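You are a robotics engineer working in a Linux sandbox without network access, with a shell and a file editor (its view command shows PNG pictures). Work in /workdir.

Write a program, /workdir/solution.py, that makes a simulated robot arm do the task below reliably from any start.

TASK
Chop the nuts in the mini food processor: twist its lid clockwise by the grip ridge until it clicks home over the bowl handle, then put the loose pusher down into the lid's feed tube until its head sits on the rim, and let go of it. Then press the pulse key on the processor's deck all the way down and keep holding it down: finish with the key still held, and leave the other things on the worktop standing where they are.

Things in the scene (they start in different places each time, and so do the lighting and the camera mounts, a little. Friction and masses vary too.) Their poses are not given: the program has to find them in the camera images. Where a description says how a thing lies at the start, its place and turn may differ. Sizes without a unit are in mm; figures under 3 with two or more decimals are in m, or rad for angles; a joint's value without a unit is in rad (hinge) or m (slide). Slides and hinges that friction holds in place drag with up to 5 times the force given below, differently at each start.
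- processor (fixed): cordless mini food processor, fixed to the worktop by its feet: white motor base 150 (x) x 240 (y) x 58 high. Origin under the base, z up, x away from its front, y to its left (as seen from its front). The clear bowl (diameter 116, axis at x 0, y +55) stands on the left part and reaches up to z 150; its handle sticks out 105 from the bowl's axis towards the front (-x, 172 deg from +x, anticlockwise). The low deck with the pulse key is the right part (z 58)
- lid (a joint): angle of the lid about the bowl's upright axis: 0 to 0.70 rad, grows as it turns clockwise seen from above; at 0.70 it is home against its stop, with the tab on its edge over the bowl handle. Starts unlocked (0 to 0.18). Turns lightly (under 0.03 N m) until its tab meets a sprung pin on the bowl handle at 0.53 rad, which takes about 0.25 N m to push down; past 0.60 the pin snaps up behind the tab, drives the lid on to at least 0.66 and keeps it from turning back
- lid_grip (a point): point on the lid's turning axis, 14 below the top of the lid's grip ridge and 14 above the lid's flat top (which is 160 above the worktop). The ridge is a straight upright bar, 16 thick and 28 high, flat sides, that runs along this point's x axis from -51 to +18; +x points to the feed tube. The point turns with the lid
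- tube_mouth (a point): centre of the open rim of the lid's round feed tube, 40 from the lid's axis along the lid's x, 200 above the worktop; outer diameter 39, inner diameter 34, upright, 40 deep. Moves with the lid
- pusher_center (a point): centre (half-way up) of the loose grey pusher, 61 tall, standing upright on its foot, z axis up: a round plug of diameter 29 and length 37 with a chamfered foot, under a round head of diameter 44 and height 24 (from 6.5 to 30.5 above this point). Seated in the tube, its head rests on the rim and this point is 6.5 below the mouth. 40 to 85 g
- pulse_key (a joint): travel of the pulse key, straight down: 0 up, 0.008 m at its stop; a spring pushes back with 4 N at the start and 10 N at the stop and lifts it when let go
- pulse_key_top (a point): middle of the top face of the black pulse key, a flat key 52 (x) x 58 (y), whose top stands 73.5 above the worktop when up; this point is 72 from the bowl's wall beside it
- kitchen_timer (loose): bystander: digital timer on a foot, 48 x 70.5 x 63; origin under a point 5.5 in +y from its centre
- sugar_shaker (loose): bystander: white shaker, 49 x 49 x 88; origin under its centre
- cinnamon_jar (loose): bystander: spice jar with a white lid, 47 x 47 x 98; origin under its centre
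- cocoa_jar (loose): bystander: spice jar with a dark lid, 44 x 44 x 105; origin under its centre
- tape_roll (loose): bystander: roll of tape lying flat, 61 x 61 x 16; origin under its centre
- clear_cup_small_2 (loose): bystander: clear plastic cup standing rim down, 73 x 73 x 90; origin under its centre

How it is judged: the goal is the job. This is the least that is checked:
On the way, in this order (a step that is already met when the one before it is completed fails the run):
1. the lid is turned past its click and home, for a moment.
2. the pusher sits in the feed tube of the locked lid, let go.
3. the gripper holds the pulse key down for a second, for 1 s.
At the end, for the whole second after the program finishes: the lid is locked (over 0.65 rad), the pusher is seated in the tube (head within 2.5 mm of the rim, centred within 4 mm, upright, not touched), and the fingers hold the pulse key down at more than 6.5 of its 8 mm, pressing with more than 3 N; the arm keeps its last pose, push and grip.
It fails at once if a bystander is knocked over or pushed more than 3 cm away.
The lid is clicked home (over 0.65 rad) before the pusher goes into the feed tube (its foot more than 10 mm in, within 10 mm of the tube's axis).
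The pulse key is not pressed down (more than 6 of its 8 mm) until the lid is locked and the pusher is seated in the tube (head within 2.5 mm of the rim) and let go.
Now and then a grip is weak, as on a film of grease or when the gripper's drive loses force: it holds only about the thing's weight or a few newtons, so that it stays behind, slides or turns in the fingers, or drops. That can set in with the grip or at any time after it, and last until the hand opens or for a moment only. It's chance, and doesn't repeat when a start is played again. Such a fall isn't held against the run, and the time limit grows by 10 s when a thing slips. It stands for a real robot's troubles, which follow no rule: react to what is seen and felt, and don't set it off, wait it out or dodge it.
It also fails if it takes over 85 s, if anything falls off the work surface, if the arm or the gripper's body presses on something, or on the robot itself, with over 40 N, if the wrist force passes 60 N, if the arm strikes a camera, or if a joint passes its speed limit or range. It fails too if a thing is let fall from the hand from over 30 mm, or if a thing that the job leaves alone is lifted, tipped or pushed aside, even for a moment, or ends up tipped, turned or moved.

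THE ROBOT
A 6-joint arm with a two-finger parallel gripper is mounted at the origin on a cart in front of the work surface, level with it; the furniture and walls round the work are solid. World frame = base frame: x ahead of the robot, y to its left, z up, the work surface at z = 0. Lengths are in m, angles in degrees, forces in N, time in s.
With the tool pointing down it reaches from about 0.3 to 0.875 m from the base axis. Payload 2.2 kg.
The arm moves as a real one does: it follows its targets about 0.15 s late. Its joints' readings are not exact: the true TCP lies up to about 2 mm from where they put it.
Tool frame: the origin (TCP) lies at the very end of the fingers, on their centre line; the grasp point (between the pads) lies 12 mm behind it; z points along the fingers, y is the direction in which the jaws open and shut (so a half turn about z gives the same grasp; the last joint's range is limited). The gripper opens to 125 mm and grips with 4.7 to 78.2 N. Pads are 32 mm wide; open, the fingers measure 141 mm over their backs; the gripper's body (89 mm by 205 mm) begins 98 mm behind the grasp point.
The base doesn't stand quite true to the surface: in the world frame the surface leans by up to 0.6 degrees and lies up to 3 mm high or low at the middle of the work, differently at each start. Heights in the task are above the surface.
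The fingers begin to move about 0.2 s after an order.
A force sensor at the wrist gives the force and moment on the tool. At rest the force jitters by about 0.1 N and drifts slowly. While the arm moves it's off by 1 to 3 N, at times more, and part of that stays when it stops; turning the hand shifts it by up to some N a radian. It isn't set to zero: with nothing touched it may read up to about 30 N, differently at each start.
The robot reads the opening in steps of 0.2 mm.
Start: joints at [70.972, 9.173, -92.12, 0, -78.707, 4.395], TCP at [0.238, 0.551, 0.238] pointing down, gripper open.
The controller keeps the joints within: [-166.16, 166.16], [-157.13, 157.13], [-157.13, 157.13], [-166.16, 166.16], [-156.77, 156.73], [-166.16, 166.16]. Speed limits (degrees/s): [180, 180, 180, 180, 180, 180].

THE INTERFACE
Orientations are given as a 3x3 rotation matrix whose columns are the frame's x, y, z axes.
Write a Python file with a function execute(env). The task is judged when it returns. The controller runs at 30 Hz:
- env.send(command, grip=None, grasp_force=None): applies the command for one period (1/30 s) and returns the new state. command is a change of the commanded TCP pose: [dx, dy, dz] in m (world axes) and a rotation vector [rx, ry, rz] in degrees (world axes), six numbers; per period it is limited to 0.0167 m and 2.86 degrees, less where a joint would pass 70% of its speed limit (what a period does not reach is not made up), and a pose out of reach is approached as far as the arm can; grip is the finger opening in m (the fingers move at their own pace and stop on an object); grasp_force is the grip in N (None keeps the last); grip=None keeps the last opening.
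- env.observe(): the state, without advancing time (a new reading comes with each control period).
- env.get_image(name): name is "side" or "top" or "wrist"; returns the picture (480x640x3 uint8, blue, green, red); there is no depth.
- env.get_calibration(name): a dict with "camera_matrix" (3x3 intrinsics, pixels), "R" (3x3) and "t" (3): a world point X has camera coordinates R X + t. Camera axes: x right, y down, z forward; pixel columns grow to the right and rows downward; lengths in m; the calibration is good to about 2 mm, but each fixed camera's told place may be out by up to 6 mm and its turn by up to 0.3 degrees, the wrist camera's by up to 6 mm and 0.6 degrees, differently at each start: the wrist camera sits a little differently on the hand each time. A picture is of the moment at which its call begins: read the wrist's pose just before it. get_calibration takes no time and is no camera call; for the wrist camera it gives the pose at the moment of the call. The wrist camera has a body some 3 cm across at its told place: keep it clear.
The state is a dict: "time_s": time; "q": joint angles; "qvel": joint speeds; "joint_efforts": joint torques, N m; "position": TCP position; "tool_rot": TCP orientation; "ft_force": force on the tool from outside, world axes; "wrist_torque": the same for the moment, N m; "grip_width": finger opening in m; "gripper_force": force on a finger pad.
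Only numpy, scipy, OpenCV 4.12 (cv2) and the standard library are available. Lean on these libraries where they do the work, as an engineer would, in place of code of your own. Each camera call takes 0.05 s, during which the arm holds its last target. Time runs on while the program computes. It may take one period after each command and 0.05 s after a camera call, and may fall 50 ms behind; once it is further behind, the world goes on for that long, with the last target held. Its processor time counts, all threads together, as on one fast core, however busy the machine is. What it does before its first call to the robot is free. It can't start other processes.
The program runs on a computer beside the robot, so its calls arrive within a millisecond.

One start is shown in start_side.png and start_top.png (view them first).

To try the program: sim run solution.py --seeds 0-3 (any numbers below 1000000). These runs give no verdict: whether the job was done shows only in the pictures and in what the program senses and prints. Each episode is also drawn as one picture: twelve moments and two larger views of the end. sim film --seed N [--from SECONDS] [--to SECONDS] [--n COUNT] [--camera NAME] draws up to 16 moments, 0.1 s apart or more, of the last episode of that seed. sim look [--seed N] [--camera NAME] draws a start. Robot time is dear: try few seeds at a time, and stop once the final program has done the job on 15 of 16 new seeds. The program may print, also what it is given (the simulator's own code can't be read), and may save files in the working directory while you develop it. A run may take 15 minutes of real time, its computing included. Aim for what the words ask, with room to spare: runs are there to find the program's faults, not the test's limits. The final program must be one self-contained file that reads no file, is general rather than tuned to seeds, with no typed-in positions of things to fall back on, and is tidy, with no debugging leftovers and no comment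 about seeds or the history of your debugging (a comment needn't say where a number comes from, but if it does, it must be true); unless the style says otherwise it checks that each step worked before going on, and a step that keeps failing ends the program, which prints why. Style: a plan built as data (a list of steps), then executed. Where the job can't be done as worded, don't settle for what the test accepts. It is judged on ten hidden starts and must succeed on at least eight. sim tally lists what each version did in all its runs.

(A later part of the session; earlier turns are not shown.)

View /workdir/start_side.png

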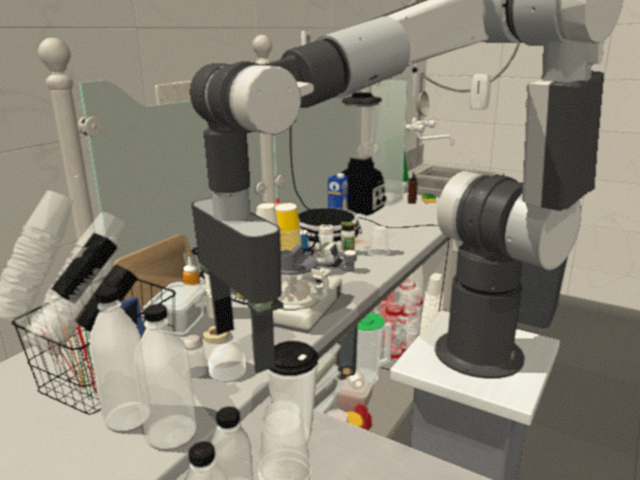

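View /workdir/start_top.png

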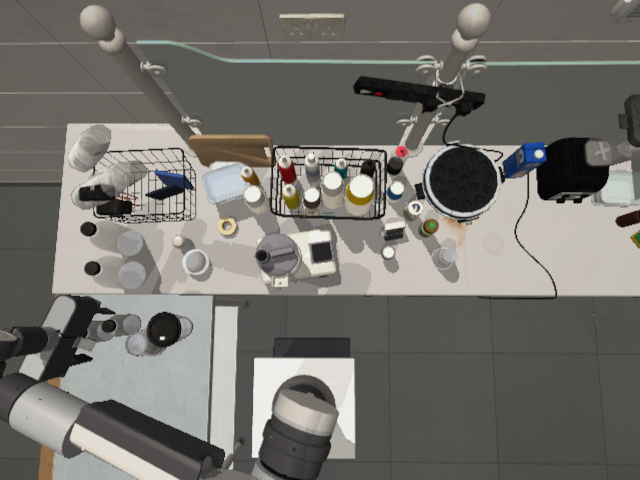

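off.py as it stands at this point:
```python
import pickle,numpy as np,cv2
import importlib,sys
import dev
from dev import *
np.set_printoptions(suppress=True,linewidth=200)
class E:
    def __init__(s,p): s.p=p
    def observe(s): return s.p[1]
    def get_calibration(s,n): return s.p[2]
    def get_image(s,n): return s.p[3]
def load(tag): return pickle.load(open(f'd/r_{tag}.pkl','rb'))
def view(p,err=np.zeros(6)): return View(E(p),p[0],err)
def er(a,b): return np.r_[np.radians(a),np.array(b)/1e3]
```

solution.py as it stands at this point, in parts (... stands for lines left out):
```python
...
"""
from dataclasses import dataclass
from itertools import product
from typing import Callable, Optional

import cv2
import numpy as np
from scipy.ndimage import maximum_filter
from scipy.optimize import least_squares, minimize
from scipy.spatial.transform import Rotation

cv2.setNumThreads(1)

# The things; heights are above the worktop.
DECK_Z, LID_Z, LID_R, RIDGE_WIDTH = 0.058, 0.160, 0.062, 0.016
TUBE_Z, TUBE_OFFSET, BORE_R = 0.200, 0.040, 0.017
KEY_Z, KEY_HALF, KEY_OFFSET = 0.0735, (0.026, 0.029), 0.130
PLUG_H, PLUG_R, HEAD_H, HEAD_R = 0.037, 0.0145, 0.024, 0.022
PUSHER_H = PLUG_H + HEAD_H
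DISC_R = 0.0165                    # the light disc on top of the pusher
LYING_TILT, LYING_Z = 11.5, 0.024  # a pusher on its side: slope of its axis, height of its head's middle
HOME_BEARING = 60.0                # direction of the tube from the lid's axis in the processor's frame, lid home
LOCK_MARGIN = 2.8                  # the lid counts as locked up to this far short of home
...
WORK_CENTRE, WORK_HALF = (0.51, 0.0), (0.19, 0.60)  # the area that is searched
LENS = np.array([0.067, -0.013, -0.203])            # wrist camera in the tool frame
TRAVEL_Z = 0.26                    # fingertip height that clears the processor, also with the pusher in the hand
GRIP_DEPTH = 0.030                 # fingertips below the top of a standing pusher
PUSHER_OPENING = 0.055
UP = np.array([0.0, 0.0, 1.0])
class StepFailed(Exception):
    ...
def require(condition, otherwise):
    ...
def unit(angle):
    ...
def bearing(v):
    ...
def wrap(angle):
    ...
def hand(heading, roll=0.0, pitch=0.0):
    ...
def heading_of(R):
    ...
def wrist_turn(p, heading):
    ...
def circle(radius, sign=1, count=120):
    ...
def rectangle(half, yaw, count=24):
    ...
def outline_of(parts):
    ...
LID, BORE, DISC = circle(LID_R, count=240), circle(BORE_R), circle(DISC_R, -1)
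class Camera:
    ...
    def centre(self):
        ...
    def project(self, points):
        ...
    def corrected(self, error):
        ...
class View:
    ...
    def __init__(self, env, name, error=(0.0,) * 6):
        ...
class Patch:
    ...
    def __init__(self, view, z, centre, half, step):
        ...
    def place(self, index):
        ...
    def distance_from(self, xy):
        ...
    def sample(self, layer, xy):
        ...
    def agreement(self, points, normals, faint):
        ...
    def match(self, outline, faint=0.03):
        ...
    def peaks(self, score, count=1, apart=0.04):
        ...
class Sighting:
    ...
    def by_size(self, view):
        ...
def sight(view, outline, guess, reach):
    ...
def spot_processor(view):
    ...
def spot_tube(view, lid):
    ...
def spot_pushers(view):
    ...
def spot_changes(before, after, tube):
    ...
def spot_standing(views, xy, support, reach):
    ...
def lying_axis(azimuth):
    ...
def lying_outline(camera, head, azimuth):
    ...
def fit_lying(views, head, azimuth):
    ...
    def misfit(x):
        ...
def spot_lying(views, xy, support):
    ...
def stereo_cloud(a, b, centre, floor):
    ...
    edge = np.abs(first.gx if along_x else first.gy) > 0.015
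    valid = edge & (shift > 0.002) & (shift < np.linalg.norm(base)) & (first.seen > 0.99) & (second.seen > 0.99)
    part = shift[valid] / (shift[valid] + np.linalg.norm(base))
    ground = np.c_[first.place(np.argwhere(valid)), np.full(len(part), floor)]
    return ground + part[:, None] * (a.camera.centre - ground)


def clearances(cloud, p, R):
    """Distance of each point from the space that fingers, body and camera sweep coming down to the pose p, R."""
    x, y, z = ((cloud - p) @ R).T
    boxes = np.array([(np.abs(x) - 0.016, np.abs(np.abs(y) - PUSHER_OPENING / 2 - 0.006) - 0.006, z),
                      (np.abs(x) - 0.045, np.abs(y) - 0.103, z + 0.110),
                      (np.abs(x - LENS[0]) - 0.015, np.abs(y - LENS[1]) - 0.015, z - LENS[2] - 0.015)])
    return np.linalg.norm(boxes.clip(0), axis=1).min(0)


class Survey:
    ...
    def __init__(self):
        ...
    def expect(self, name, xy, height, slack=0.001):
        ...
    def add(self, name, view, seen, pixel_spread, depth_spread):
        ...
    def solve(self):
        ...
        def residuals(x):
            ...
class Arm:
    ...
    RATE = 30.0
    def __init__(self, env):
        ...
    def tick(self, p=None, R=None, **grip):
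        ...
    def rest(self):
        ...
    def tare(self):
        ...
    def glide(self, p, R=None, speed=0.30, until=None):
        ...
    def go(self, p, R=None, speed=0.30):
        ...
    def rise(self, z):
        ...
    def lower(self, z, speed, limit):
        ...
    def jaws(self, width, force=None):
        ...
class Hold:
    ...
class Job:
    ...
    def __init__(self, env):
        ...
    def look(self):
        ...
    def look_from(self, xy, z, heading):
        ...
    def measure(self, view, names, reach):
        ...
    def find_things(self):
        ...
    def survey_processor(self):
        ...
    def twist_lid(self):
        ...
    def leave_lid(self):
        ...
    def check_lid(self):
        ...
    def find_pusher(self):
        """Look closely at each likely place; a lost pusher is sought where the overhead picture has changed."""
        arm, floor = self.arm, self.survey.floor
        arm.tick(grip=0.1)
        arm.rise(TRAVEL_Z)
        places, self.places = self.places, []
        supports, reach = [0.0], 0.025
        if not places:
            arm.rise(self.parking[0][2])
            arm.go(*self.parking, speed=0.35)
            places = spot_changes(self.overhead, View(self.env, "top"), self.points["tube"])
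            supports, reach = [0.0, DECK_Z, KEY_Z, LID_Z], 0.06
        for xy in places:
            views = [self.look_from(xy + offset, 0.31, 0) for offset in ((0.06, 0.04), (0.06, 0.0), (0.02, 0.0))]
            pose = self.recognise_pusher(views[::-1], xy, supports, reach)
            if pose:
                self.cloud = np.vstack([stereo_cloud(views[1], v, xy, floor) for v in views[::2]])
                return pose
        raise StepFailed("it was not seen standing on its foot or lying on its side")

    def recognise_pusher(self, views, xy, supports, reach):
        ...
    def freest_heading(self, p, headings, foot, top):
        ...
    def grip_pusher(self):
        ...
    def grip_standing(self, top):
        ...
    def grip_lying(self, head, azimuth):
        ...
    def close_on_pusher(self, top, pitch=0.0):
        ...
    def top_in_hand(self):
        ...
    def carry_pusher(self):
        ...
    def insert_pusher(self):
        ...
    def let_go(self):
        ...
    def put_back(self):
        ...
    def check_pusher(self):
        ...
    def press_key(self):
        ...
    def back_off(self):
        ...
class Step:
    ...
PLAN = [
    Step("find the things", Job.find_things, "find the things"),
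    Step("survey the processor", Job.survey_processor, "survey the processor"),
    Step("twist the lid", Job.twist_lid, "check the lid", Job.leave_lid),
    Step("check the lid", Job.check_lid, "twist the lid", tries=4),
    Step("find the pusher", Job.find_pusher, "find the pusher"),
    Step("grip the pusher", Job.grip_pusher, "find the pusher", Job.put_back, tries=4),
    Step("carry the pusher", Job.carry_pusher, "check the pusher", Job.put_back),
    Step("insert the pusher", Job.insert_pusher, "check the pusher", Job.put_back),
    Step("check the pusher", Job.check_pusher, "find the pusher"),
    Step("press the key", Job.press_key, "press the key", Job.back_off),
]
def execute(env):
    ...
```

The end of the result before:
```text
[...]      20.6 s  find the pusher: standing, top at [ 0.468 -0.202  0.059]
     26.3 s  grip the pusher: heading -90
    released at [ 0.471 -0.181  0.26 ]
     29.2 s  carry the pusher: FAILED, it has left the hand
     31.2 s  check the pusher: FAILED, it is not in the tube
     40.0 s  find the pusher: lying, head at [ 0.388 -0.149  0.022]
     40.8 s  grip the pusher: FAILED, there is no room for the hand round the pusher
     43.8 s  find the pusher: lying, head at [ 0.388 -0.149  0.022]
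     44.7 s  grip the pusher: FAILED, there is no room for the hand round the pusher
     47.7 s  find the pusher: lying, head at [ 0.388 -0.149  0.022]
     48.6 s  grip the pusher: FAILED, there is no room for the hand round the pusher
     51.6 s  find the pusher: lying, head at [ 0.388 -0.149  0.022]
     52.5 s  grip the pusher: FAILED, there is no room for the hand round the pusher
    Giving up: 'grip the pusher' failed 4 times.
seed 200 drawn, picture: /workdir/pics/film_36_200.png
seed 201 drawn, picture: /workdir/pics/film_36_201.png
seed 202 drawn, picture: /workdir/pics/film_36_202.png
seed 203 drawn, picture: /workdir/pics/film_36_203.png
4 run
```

```bash
cd /workdir; sim film --seed 200 --from 50 --to 62 --n 16 --camera wrist; sim film --seed 200 --from 50 --to 62 --n 16 --camera side;  python3 - <<'E'
from off import *
o=[]
for t in '71649 88127 44242 42529'.split():
    log,pics=load(t);i=[k for k,p in enumerate(pics) if p[0]=='top'][1]
    o.append(np.hstack([cv2.resize(pics[i][3][150:330,160:480],(640,360),interpolation=cv2.INTER_CUBIC),pics[i+2][3][:360],pics[i-1][3][:360]]))
cv2.imwrite('d/a.png',np.vstack(o))
E
ls -t pics | head -3
```

View /workdir/d/a.png

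```text
picture: /workdir/pics/part_0_200.png
picture: /workdir/pics/part_1_200.png
part_1_200.png
part_0_200.png
film_36_203.png
```

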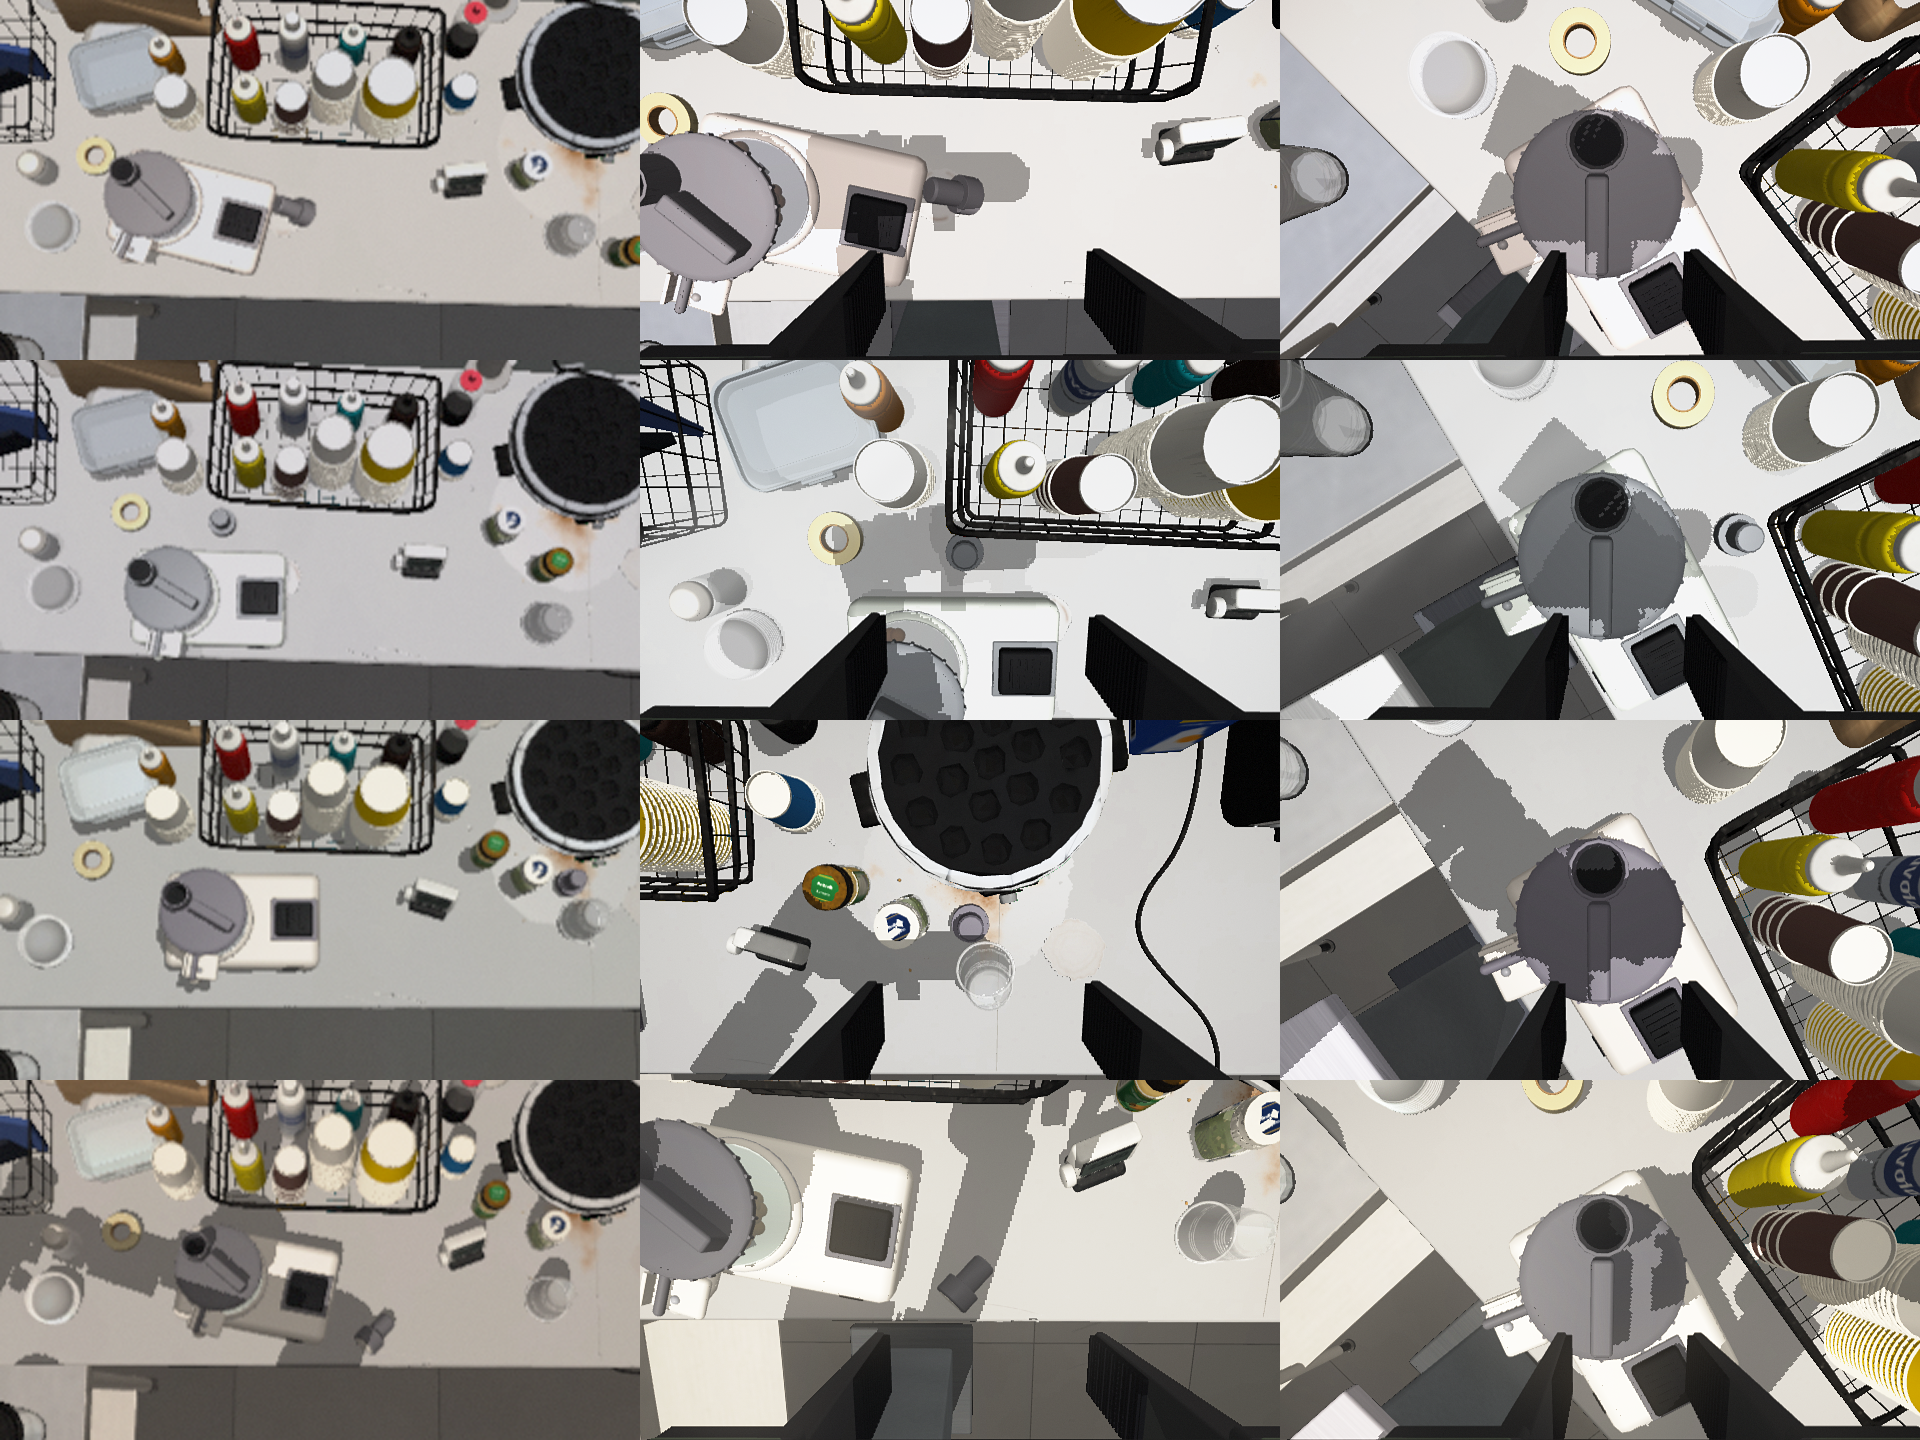

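View /workdir/pics/part_0_200.png

View /workdir/pics/part_1_200.png

```bash
cd /workdir; python3 - <<'E'
from off import *
log,pics=load('71649')
for c,k,s in log[::4]:
    t=s['time_s']
    if 43.5<t<47 or 52<t<59: print(round(t,2),(s['position']*1e3).round(1),s['ft_force'].round(1),round(s['grip_width']*1e3,1),s['q'].round())
log,pics=load('42529');i=[k for k,p in enumerate(pics) if p[0]=='top'][1]
V=[view(p,er([.13,-.03,.09],[0,1.3,2.9])) for p in pics[i+1:i+4]];xy=np.array([.388,-.149]);out=[]
for v in V[::2]:
    c=stereo_cloud(V[1],v,xy,-.0014)
    o=np.zeros((480,480,3),np.uint8)+40
    col=cv2.applyColorMap((c[:,2]/.25*255).clip(0,255).astype(np.uint8)[:,None],cv2.COLORMAP_JET)[:,0]
    i=(240-(c[:,:2]-xy)*1000).astype(int);ok=(i>=0).all(1)&(i<480).all(1);o[i[ok,0],i[ok,1]]=col[ok];out.append(o)
cv2.imwrite('d/b.png',np.hstack(out+[V[1].light[...,None].repeat(3,2).__sub__(2.3).__mul__(75).astype(np.uint8)]))
E
```

View /workdir/d/b.png

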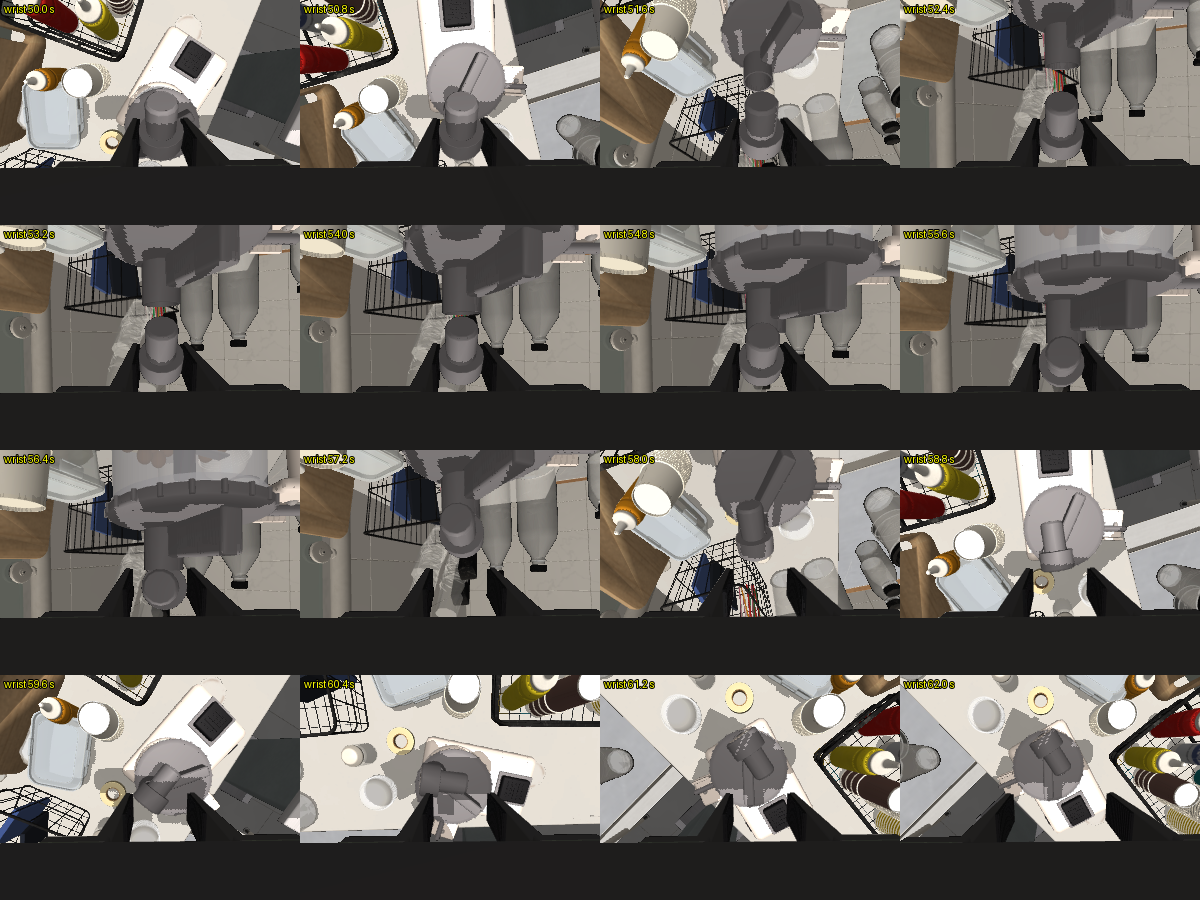

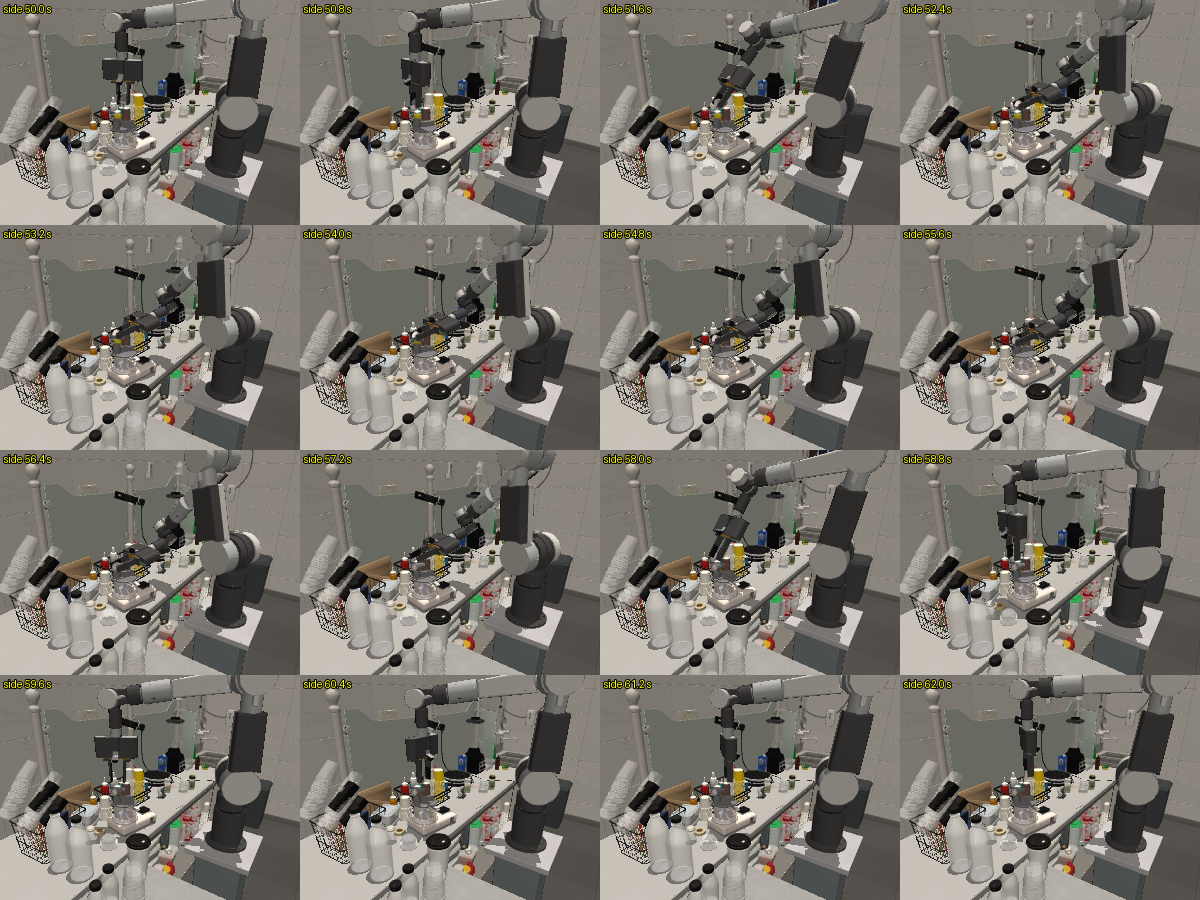

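```text
43.58 [486.5 -43.7  49.5] [ 4.8 15.8 14.2] 55.0 [   0.    5. -119.    0.  -57.  -75.]
43.72 [486.  -43.8  40.1] [ 4.4 15.2 13.2] 55.0 [   0.    5. -119.    0.  -56.  -75.]
43.85 [486.2 -43.8  31.1] [ 4.5 15.7 13.8] 55.0 [   0.    6. -119.    0.  -55.  -75.]
43.98 [486.3 -43.8  22. ] [ 4.2 16.1 13.4] 55.0 [   0.    7. -120.    0.  -53.  -75.]
44.12 [486.2 -43.8  13. ] [ 4.6 15.8 13.7] 55.0 [   0.    8. -120.    0.  -52.  -75.]
44.25 [485.7 -43.8   8. ] [ 4.3 15.6 13.8] 55.0 [   0.    8. -120.    0.  -52.  -75.]
44.38 [486.7 -43.8   6.3] [ 5.1 15.9 14. ] 55.0 [   0.    9. -120.    0.  -51.  -75.]
44.52 [486.5 -43.8   4.2] [ 4.6 16.  13.8] 55.0 [   0.    9. -120.    0.  -51.  -75.]
44.65 [487.1 -43.8   2.7] [ 7.5 16.4 21. ] 55.0 [   0.    9. -120.    0.  -51.  -75.]
44.78 [487.1 -43.8   2.8] [ 2.6 17.1 23.5] 55.0 [   0.    9. -120.    0.  -51.  -75.]
44.92 [485.5 -43.9   3.6] [ 3.8 15.8 13.5] 55.0 [   0.    9. -120.    0.  -51.  -75.]
45.05 [485.7 -43.8   7.4] [ 4.8 15.9 14.5] 55.0 [   0.    8. -120.    0.  -52.  -75.]
45.18 [485.1 -43.8   8.4] [ 4.5 15.6 14.1] 55.0 [   0.    8. -120.    0.  -52.  -75.]
45.32 [485.8 -43.8   9. ] [ 4.5 16.  14. ] 55.0 [   0.    8. -120.    0.  -52.  -75.]
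45.45 [486.  -43.8   9.2] [ 4.7 15.7 14. ] 55.0 [   0.    8. -120.    0.  -52.  -75.]
45.58 [486.1 -43.8   9.4] [ 4.4 15.8 13.9] 55.0 [   0.    8. -120.    0.  -52.  -75.]
45.72 [486.1 -43.8   9.4] [ 4.3 15.9 14. ] 43.3 [   0.    8. -120.    0.  -52.  -75.]
45.85 [486.2 -43.8   9.4] [ 4.4 15.8 13.9] 43.3 [   0.    8. -120.    0.  -52.  -75.]
45.98 [485.  -43.8  11.3] [ 4.8 15.1 12.2] 43.3 [   0.    8. -120.    0.  -52.  -75.]
46.12 [485.6 -43.7  22.7] [ 5.1 15.3 13.2] 43.3 [   0.    7. -120.    0.  -54.  -75.]
46.25 [486.9 -43.7  38. ] [ 4.7 15.3 14.3] 43.3 [   0.    6. -119.    0.  -55.  -75.]
46.38 [487.6 -43.7  50.9] [ 3.7 16.2 14.8] 43.3 [   0.    4. -119.    0.  -57.  -75.]
46.52 [486.8 -43.7  54.2] [ 4.8 15.6 14. ] 43.3 [   0.    4. -119.    0.  -57.  -75.]
46.65 [486.1 -43.7  54.2] [ 4.7 15.3 13.8] 43.3 [   0.    4. -119.    0.  -57.  -75.]
46.78 [485.7 -43.7  54. ] [ 4.7 16.  13.5] 43.3 [   0.    4. -119.    0.  -57.  -75.]
46.92 [484.  -43.7  57.6] [ 5.  15.1 12.8] 43.3 [   0.    4. -119.    0.  -58.  -75.]
52.12 [517.8 206.3 273.7] [ 6.6 19.  16.8] 43.3 [ -19.   -1. -122.   72.  -81.   60.]
52.25 [517.9 205.4 271.2] [ 7.6 18.5 15.5] 43.3 [ -21.    4. -122.   76.  -84.   54.]
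52.38 [518.4 205.3 271.8] [ 7.4 19.  15.4] 43.3 [ -22.    6. -123.   78.  -85.   52.]
52.52 [518.6 206.5 275.4] [ 6.5 19.  16.6] 43.3 [ -22.    6. -123.   78.  -86.   51.]
52.65 [518.  207.2 275.9] [ 6.  19.2 16.6] 43.3 [ -22.    6. -123.   78.  -86.   51.]
52.78 [517.7 207.3 275.6] [ 5.9 19.5 16.6] 43.3 [ -22.    6. -123.   78.  -86.   51.]
52.92 [517.7 207.3 275.4] [ 5.9 19.4 16.7] 43.3 [ -22.    6. -123.   78.  -86.   51.]
53.05 [519.7 210.3 270.9] [ 5.9 17.9 18.3] 43.3 [ -22.    7. -123.   79.  -86.   50.]
53.18 [521.1 218.9 257.7] [ 5.9 20.3 15.8] 43.3 [ -21.    8. -123.   79.  -85.   49.]
53.32 [521.7 223.1 252.8] [ 6.2 19.6 16. ] 43.3 [ -20.    9. -123.   80.  -84.   49.]
53.45 [522.2 223.6 252.7] [ 6.2 19.2 17. ] 43.3 [ -20.    9. -123.   80.  -84.   49.]
53.58 [522.4 223.5 252.6] [ 6.2 19.3 16.8] 43.3 [ -20.    9. -123.   80.  -84.   49.]
53.72 [522.5 223.5 252.6] [ 6.1 19.1 16.7] 43.3 [ -20.    9. -123.   80.  -84.   49.]
53.85 [522.5 223.5 250.6] [ 5.7 18.8 16.9] 43.3 [ -20.    9. -123.   80.  -84.   48.]
53.98 [522.4 223.6 247.1] [ 6.4 19.4 16.3] 43.3 [ -20.   10. -123.   80.  -84.   48.]
54.12 [522.2 223.7 243.7] [ 6.3 19.4 16.9] 43.3 [ -20.   10. -123.   80.  -84.   47.]
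54.25 [522.5 223.7 240.6] [ 6.3 19.  17.2] 43.3 [ -20.   11. -123.   80.  -84.   47.]
54.38 [522.6 223.7 237.6] [ 5.8 18.5 17.2] 43.3 [ -20.   11. -123.   80.  -84.   47.]
54.52 [523.3 223.7 235.4] [ 5.7 17.1 21.1] 43.3 [ -20.   11. -123.   80.  -84.   46.]
54.65 [524.7 223.6 232.2] [ 7.6 14.7 25. ] 43.3 [ -20.   12. -123.   81.  -84.   45.]
54.78 [525.1 223.8 228. ] [ 7.6 16.  27.9] 43.1 [ -20.   13. -122.   81.  -84.   45.]
54.92 [525.2 224.  223.7] [ 7.9 16.3 28.1] 43.1 [ -20.   14. -122.   81.  -84.   44.]
55.05 [525.1 224.2 220.9] [ 8.1 16.5 28.6] 43.1 [ -20.   14. -122.   81.  -84.   44.]
55.18 [525.2 224.4 220.5] [ 8.  17.1 29.1] 43.1 [ -20.   14. -122.   81.  -84.   44.]
55.32 [525.2 224.4 219.6] [ 8.4 16.8 28.9] 43.1 [ -20.   14. -122.   81.  -84.   43.]
55.45 [525.1 224.5 218.4] [ 8.2 17.1 29.4] 43.1 [ -20.   15. -122.   81.  -84.   43.]
55.58 [525.1 224.6 217.4] [ 7.9 18.3 29.8] 43.1 [ -20.   15. -122.   81.  -84.   43.]
55.72 [525.1 224.7 216.3] [ 8.1 18.2 30.4] 43.1 [ -20.   15. -122.   81.  -84.   43.]
55.85 [525.1 225.  215.7] [ 8.  18.7 31.6] 43.1 [ -20.   15. -122.   81.  -84.   43.]
55.98 [525.  224.5 215.8] [ 6.6 19.4 24.4] 43.1 [ -20.   15. -122.   81.  -84.   43.]
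56.12 [524.6 223.5 215.6] [ 6.4 18.6 16.9] 46.3 [ -20.   14. -122.   81.  -83.   44.]
56.25 [523.1 223.8 214.9] [ 6.1 19.5 17.5] 57.3 [ -20.   14. -122.   80.  -83.   44.]
56.38 [523.  223.8 215.1] [ 6.2 19.4 17.3] 57.9 [ -20.   14. -122.   80.  -83.   44.]
56.52 [522.9 223.8 215.3] [ 6.2 19.4 17. ] 57.9 [ -20.   14. -122.   80.  -83.   44.]
56.65 [522.  223.8 220.7] [ 5.9 19.7 15.5] 57.9 [ -20.   13. -123.   80.  -83.   45.]
56.78 [522.6 223.6 242.7] [ 6.3 19.9 18. ] 57.9 [ -20.   10. -123.   80.  -84.   47.]
56.92 [523.5 223.2 264.3] [ 6.  19.1 19.1] 57.9 [ -20.    7. -123.   80.  -84.   50.]
57.05 [522.9 223.  269.1] [ 6.2 18.9 17.4] 57.9 [ -20.    7. -123.   80.  -84.   51.]
57.18 [521.2 222.7 266.6] [ 5.6 18.2 15.1] 57.9 [ -20.    5. -123.   78.  -83.   53.]
57.32 [519.1 223.6 265.2] [ 4.9 18.5 16.3] 57.9 [ -18.    2. -123.   75.  -80.   58.]
57.45 [518.7 224.3 266.6] [ 5.2 18.2 16. ] 57.9 [ -15.   -3. -122.   69.  -76.   65.]
57.58 [517.8 224.5 266.7] [ 5.6 18.8 16.4] 57.9 [ -11.   -7. -120.   62.  -73.   73.]
57.72 [517.  224.4 266.3] [ 6.6 18.5 15.4] 57.9 [  -6.   -9. -118.   54.  -70.   82.]
57.85 [516.4 224.2 266.1] [ 5.8 17.3 15.4] 57.9 [  -1.  -11. -116.   46.  -68.   91.]
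57.98 [515.9 223.9 266. ] [ 6.4 17.  14.5] 57.9 [   4.  -11. -113.   37.  -68.  100.]
58.12 [517.2 223.6 267. ] [ 5.8 17.7 15.1] 57.9 [   9.  -10. -110.   29.  -68.  109.]
58.25 [516.9 223.4 266.8] [ 5.3 16.1 14. ] 57.9 [  14.   -8. -107.   21.  -70.  117.]
58.38 [517.1 223.2 266.8] [ 5.2 16.7 15.6] 57.9 [  19.   -5. -103.   13.  -73.  124.]
58.52 [517.5 223.2 266.7] [ 5.  15.3 15.5] 57.9 [  23.   -1. -100.    7.  -77.  130.]
58.65 [518.  224.5 265.8] [ 5.6 16.6 14.7] 57.9 [ 26.   2. -96.   3. -80. 134.]
58.78 [518.6 224.2 265.7] [ 4.6 15.9 13.9] 57.9 [ 28.   4. -95.   1. -81. 135.]
58.92 [520.6 222.5 268.7] [ 5.5 15.8 14.2] 57.9 [ 28.   4. -95.   0. -82. 134.]
```

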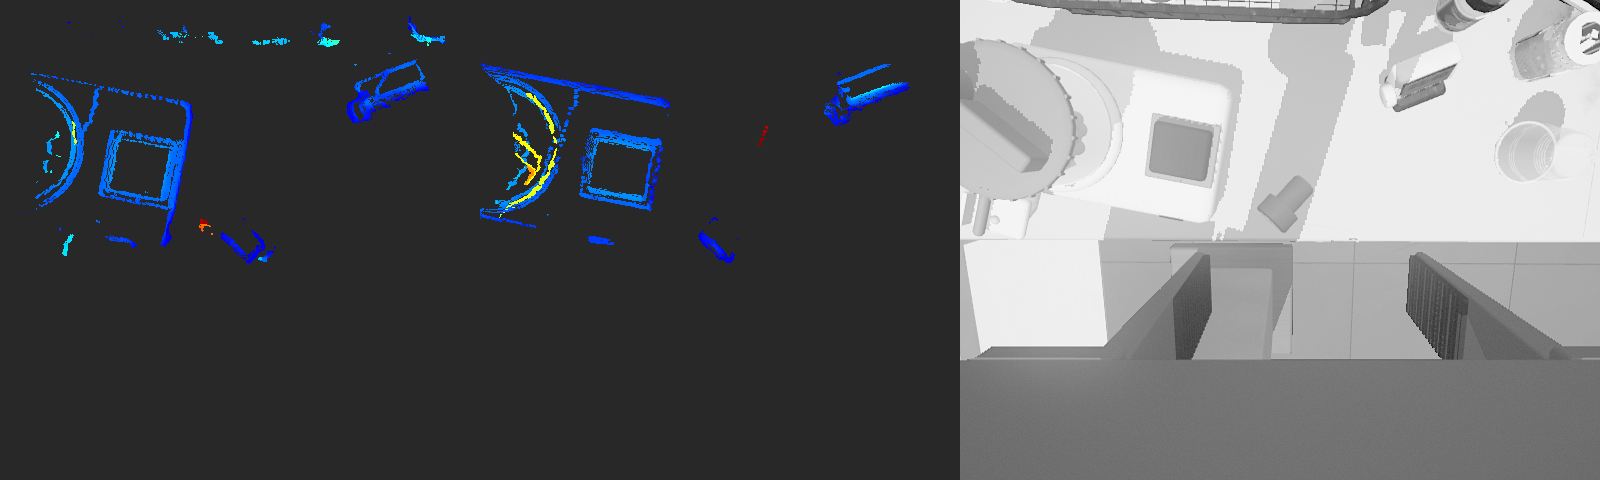

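```bash
cd /workdir; sim film --seed 200 --from 44.4 --to 48 --n 12 --camera wrist; python3 - <<'E'
from off import *
log,pics=load('71649');i=[k for k,p in enumerate(pics) if p[0]=='top'][1]
o=[]
for p in pics[i+1:i+5]:
    v=view(p,er([-.04,-.12,-.13],[-2.6,-1.2,.9]));u=v.camera.project(np.array([.486,-.034,.023]))
    o.append(cv2.resize(cv2.getRectSubPix(p[3],(140,140),tuple(map(float,u))),(480,480),interpolation=cv2.INTER_CUBIC))
cv2.imwrite('d/b.png',np.hstack(o))
E
```

View /workdir/d/b.png

View /workdir/pics/part_2_200.png

```text
picture: /workdir/pics/part_2_200.png
```

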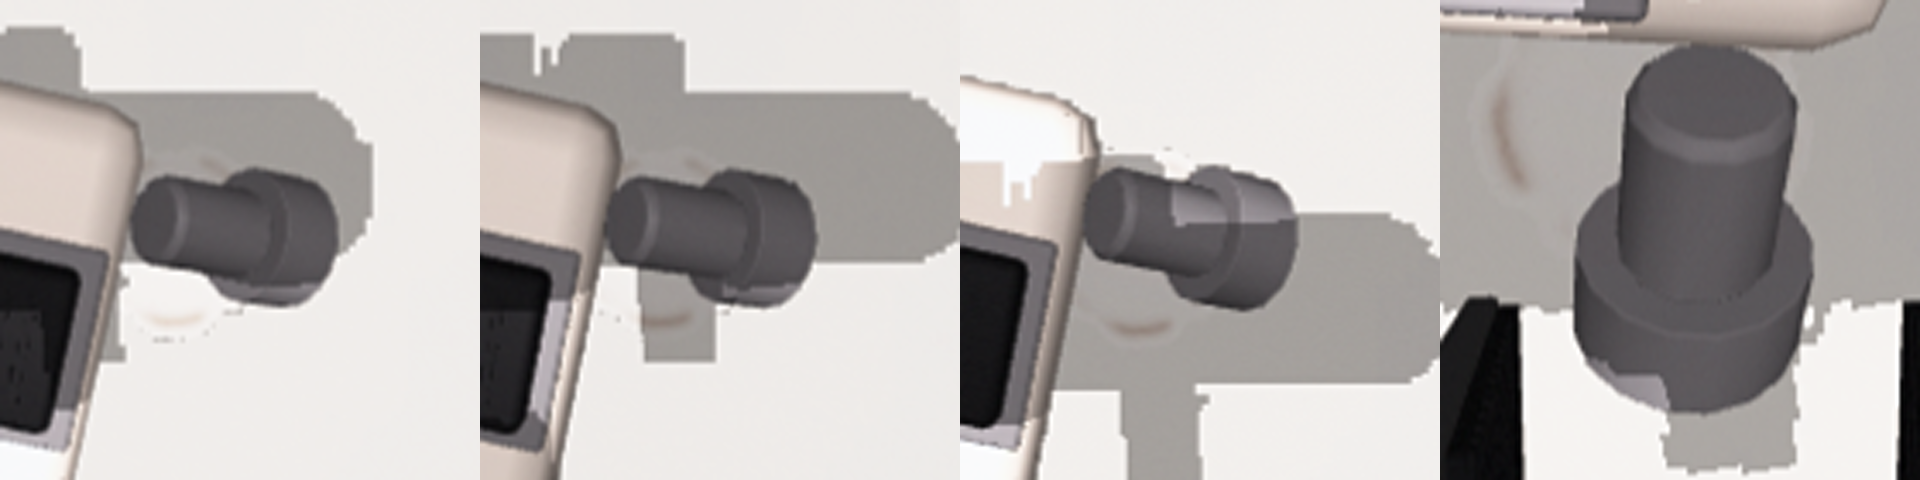

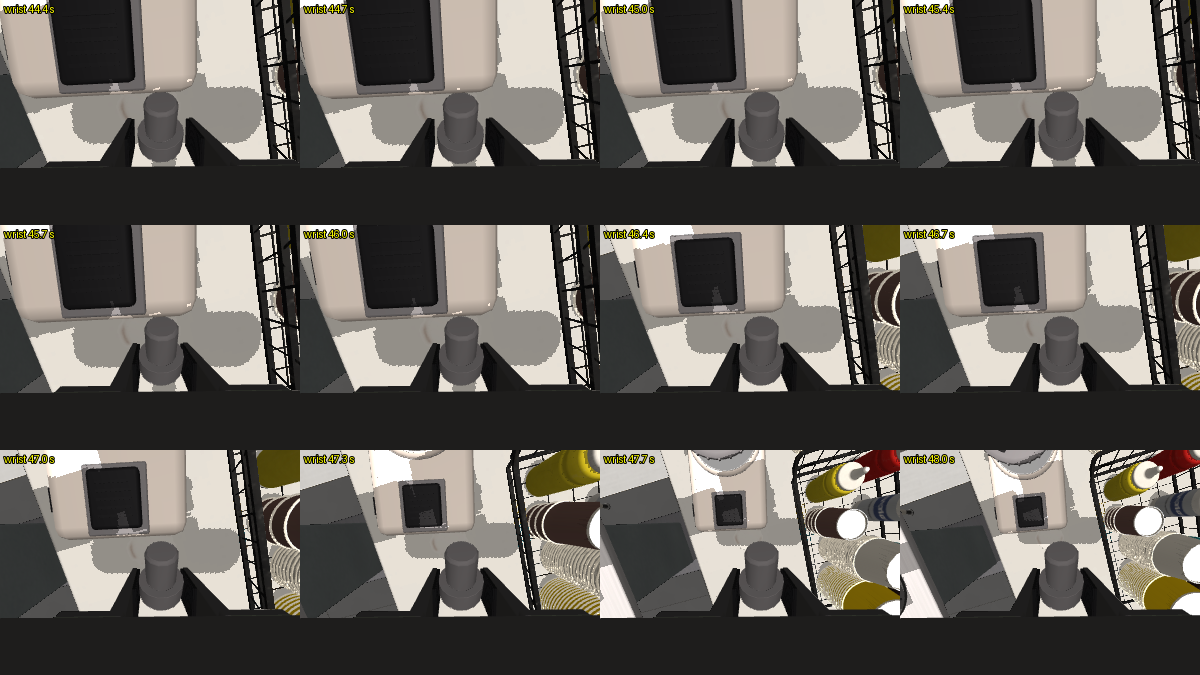

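```bash
cd /workdir; python3 - <<'E'
s=open('solution.py').read()
s=s.replace("from scipy.ndimage import maximum_filter","from scipy.ndimage import label, maximum_filter")
s=s.replace('''def clearances(''','''def without_specks(cloud):
    """The cloud without its small clusters, which are false matches on moving shadows."""
    cells = tuple(((cloud - cloud.min(0, initial=0)) / 0.015).astype(int).T)
    grid = np.zeros(np.max(cells, axis=1, initial=0) + 1, bool)
    grid[cells] = True
    cluster = label(grid, np.ones((3, 3, 3)))[0][cells]
    return cloud[np.bincount(cluster)[cluster] > 300]


def clearances(''')
s=s.replace("self.cloud = np.vstack([stereo_cloud(views[1], v, xy, floor) for v in views[::2]])","self.cloud = without_specks(np.vstack([stereo_cloud(views[1], v, xy, floor) for v in views[::2]]))")
open('solution.py','w').write(s)
E
cat solution.py rec.py > dev.py; python3 - <<'E'
from off import *
import glob
log,pics=load('71649');i=[k for k,p in enumerate(pics) if p[0]=='top'][1]
V=[view(p,er([-.04,-.12,-.13],[-2.6,-1.2,.9])) for p in pics[i+1:i+5]]
r=spot_lying(V[2::-1],np.array([.486,-.034]),-.0006);print('leaning',r,fit_lying(V[3:],r[1],r[2])[0])
for tilt in (-15,-35):
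    dev.LYING_TILT=tilt;print(tilt,fit_lying(V[:3],r[1],r[2])[0],fit_lying(V[3:],r[1],r[2])[0])
dev.LYING_TILT=11.5
log,pics=load('42529');i=[k for k,p in enumerate(pics) if p[0]=='top'][1]
V=[view(p,er([.13,-.03,.09],[0,1.3,2.9])) for p in pics[i+1:i+4]];r=spot_lying(V[::-1],np.array([.388,-.149]),-.0014);print('lying',r)
for tilt in (-15,-35):
    dev.LYING_TILT=tilt;print(tilt,fit_lying(V[:3],r[1],r[2])[0])
out=[]
for tag,i in [('42529',i+1),('42529',6),('86559',6),('06648',6),('07947',6),('32657',6),('43957',6),('50067',6),('56844',6),('79968',6),('84660',6),('88127',6)]:
    log,pics=load(tag);V=[view(p) for p in pics[i:i+3]];xy=V[1].camera.centre[:2]-[.06,0]
    c=np.vstack([stereo_cloud(V[1],v,xy,0) for v in V[::2]]);k=without_specks(c)
    o=np.zeros((400,400,3),np.uint8)+40
    for cc,col in ((c,np.full((len(c),3),255)),(k,cv2.applyColorMap((k[:,2]/.25*255).clip(0,255).astype(np.uint8)[:,None],cv2.COLORMAP_JET)[:,0])):
        j=(200-(cc[:,:2]-xy)*1000).astype(int);ok=(j>=0).all(1)&(j<400).all(1);o[j[ok,0],j[ok,1]]=col[ok]
    out.append(o)
cv2.imwrite('d/b.png',np.vstack([np.hstack(out[i:i+4]) for i in (0,4,8)]))
print(without_specks(np.zeros((0,3))).shape)
E
```

View /workdir/d/b.png

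```text
leaning (np.float64(0.5833811086558739), array([ 0.48599013, -0.04414221,  0.0234    ]), np.float64(260.4730491150228)) 0.49483024785846474
-15 0.6859688177632042 0.6737126281097319
-35 0.7182365451893634 0.6968461158864945
lying (np.float64(0.6892456556465628), array([ 0.38804222, -0.14845244,  0.0226    ]), np.float64(136.81888623260738))
-15 0.578035572512747
-35 0.49000146645155085
(0, 3)
```

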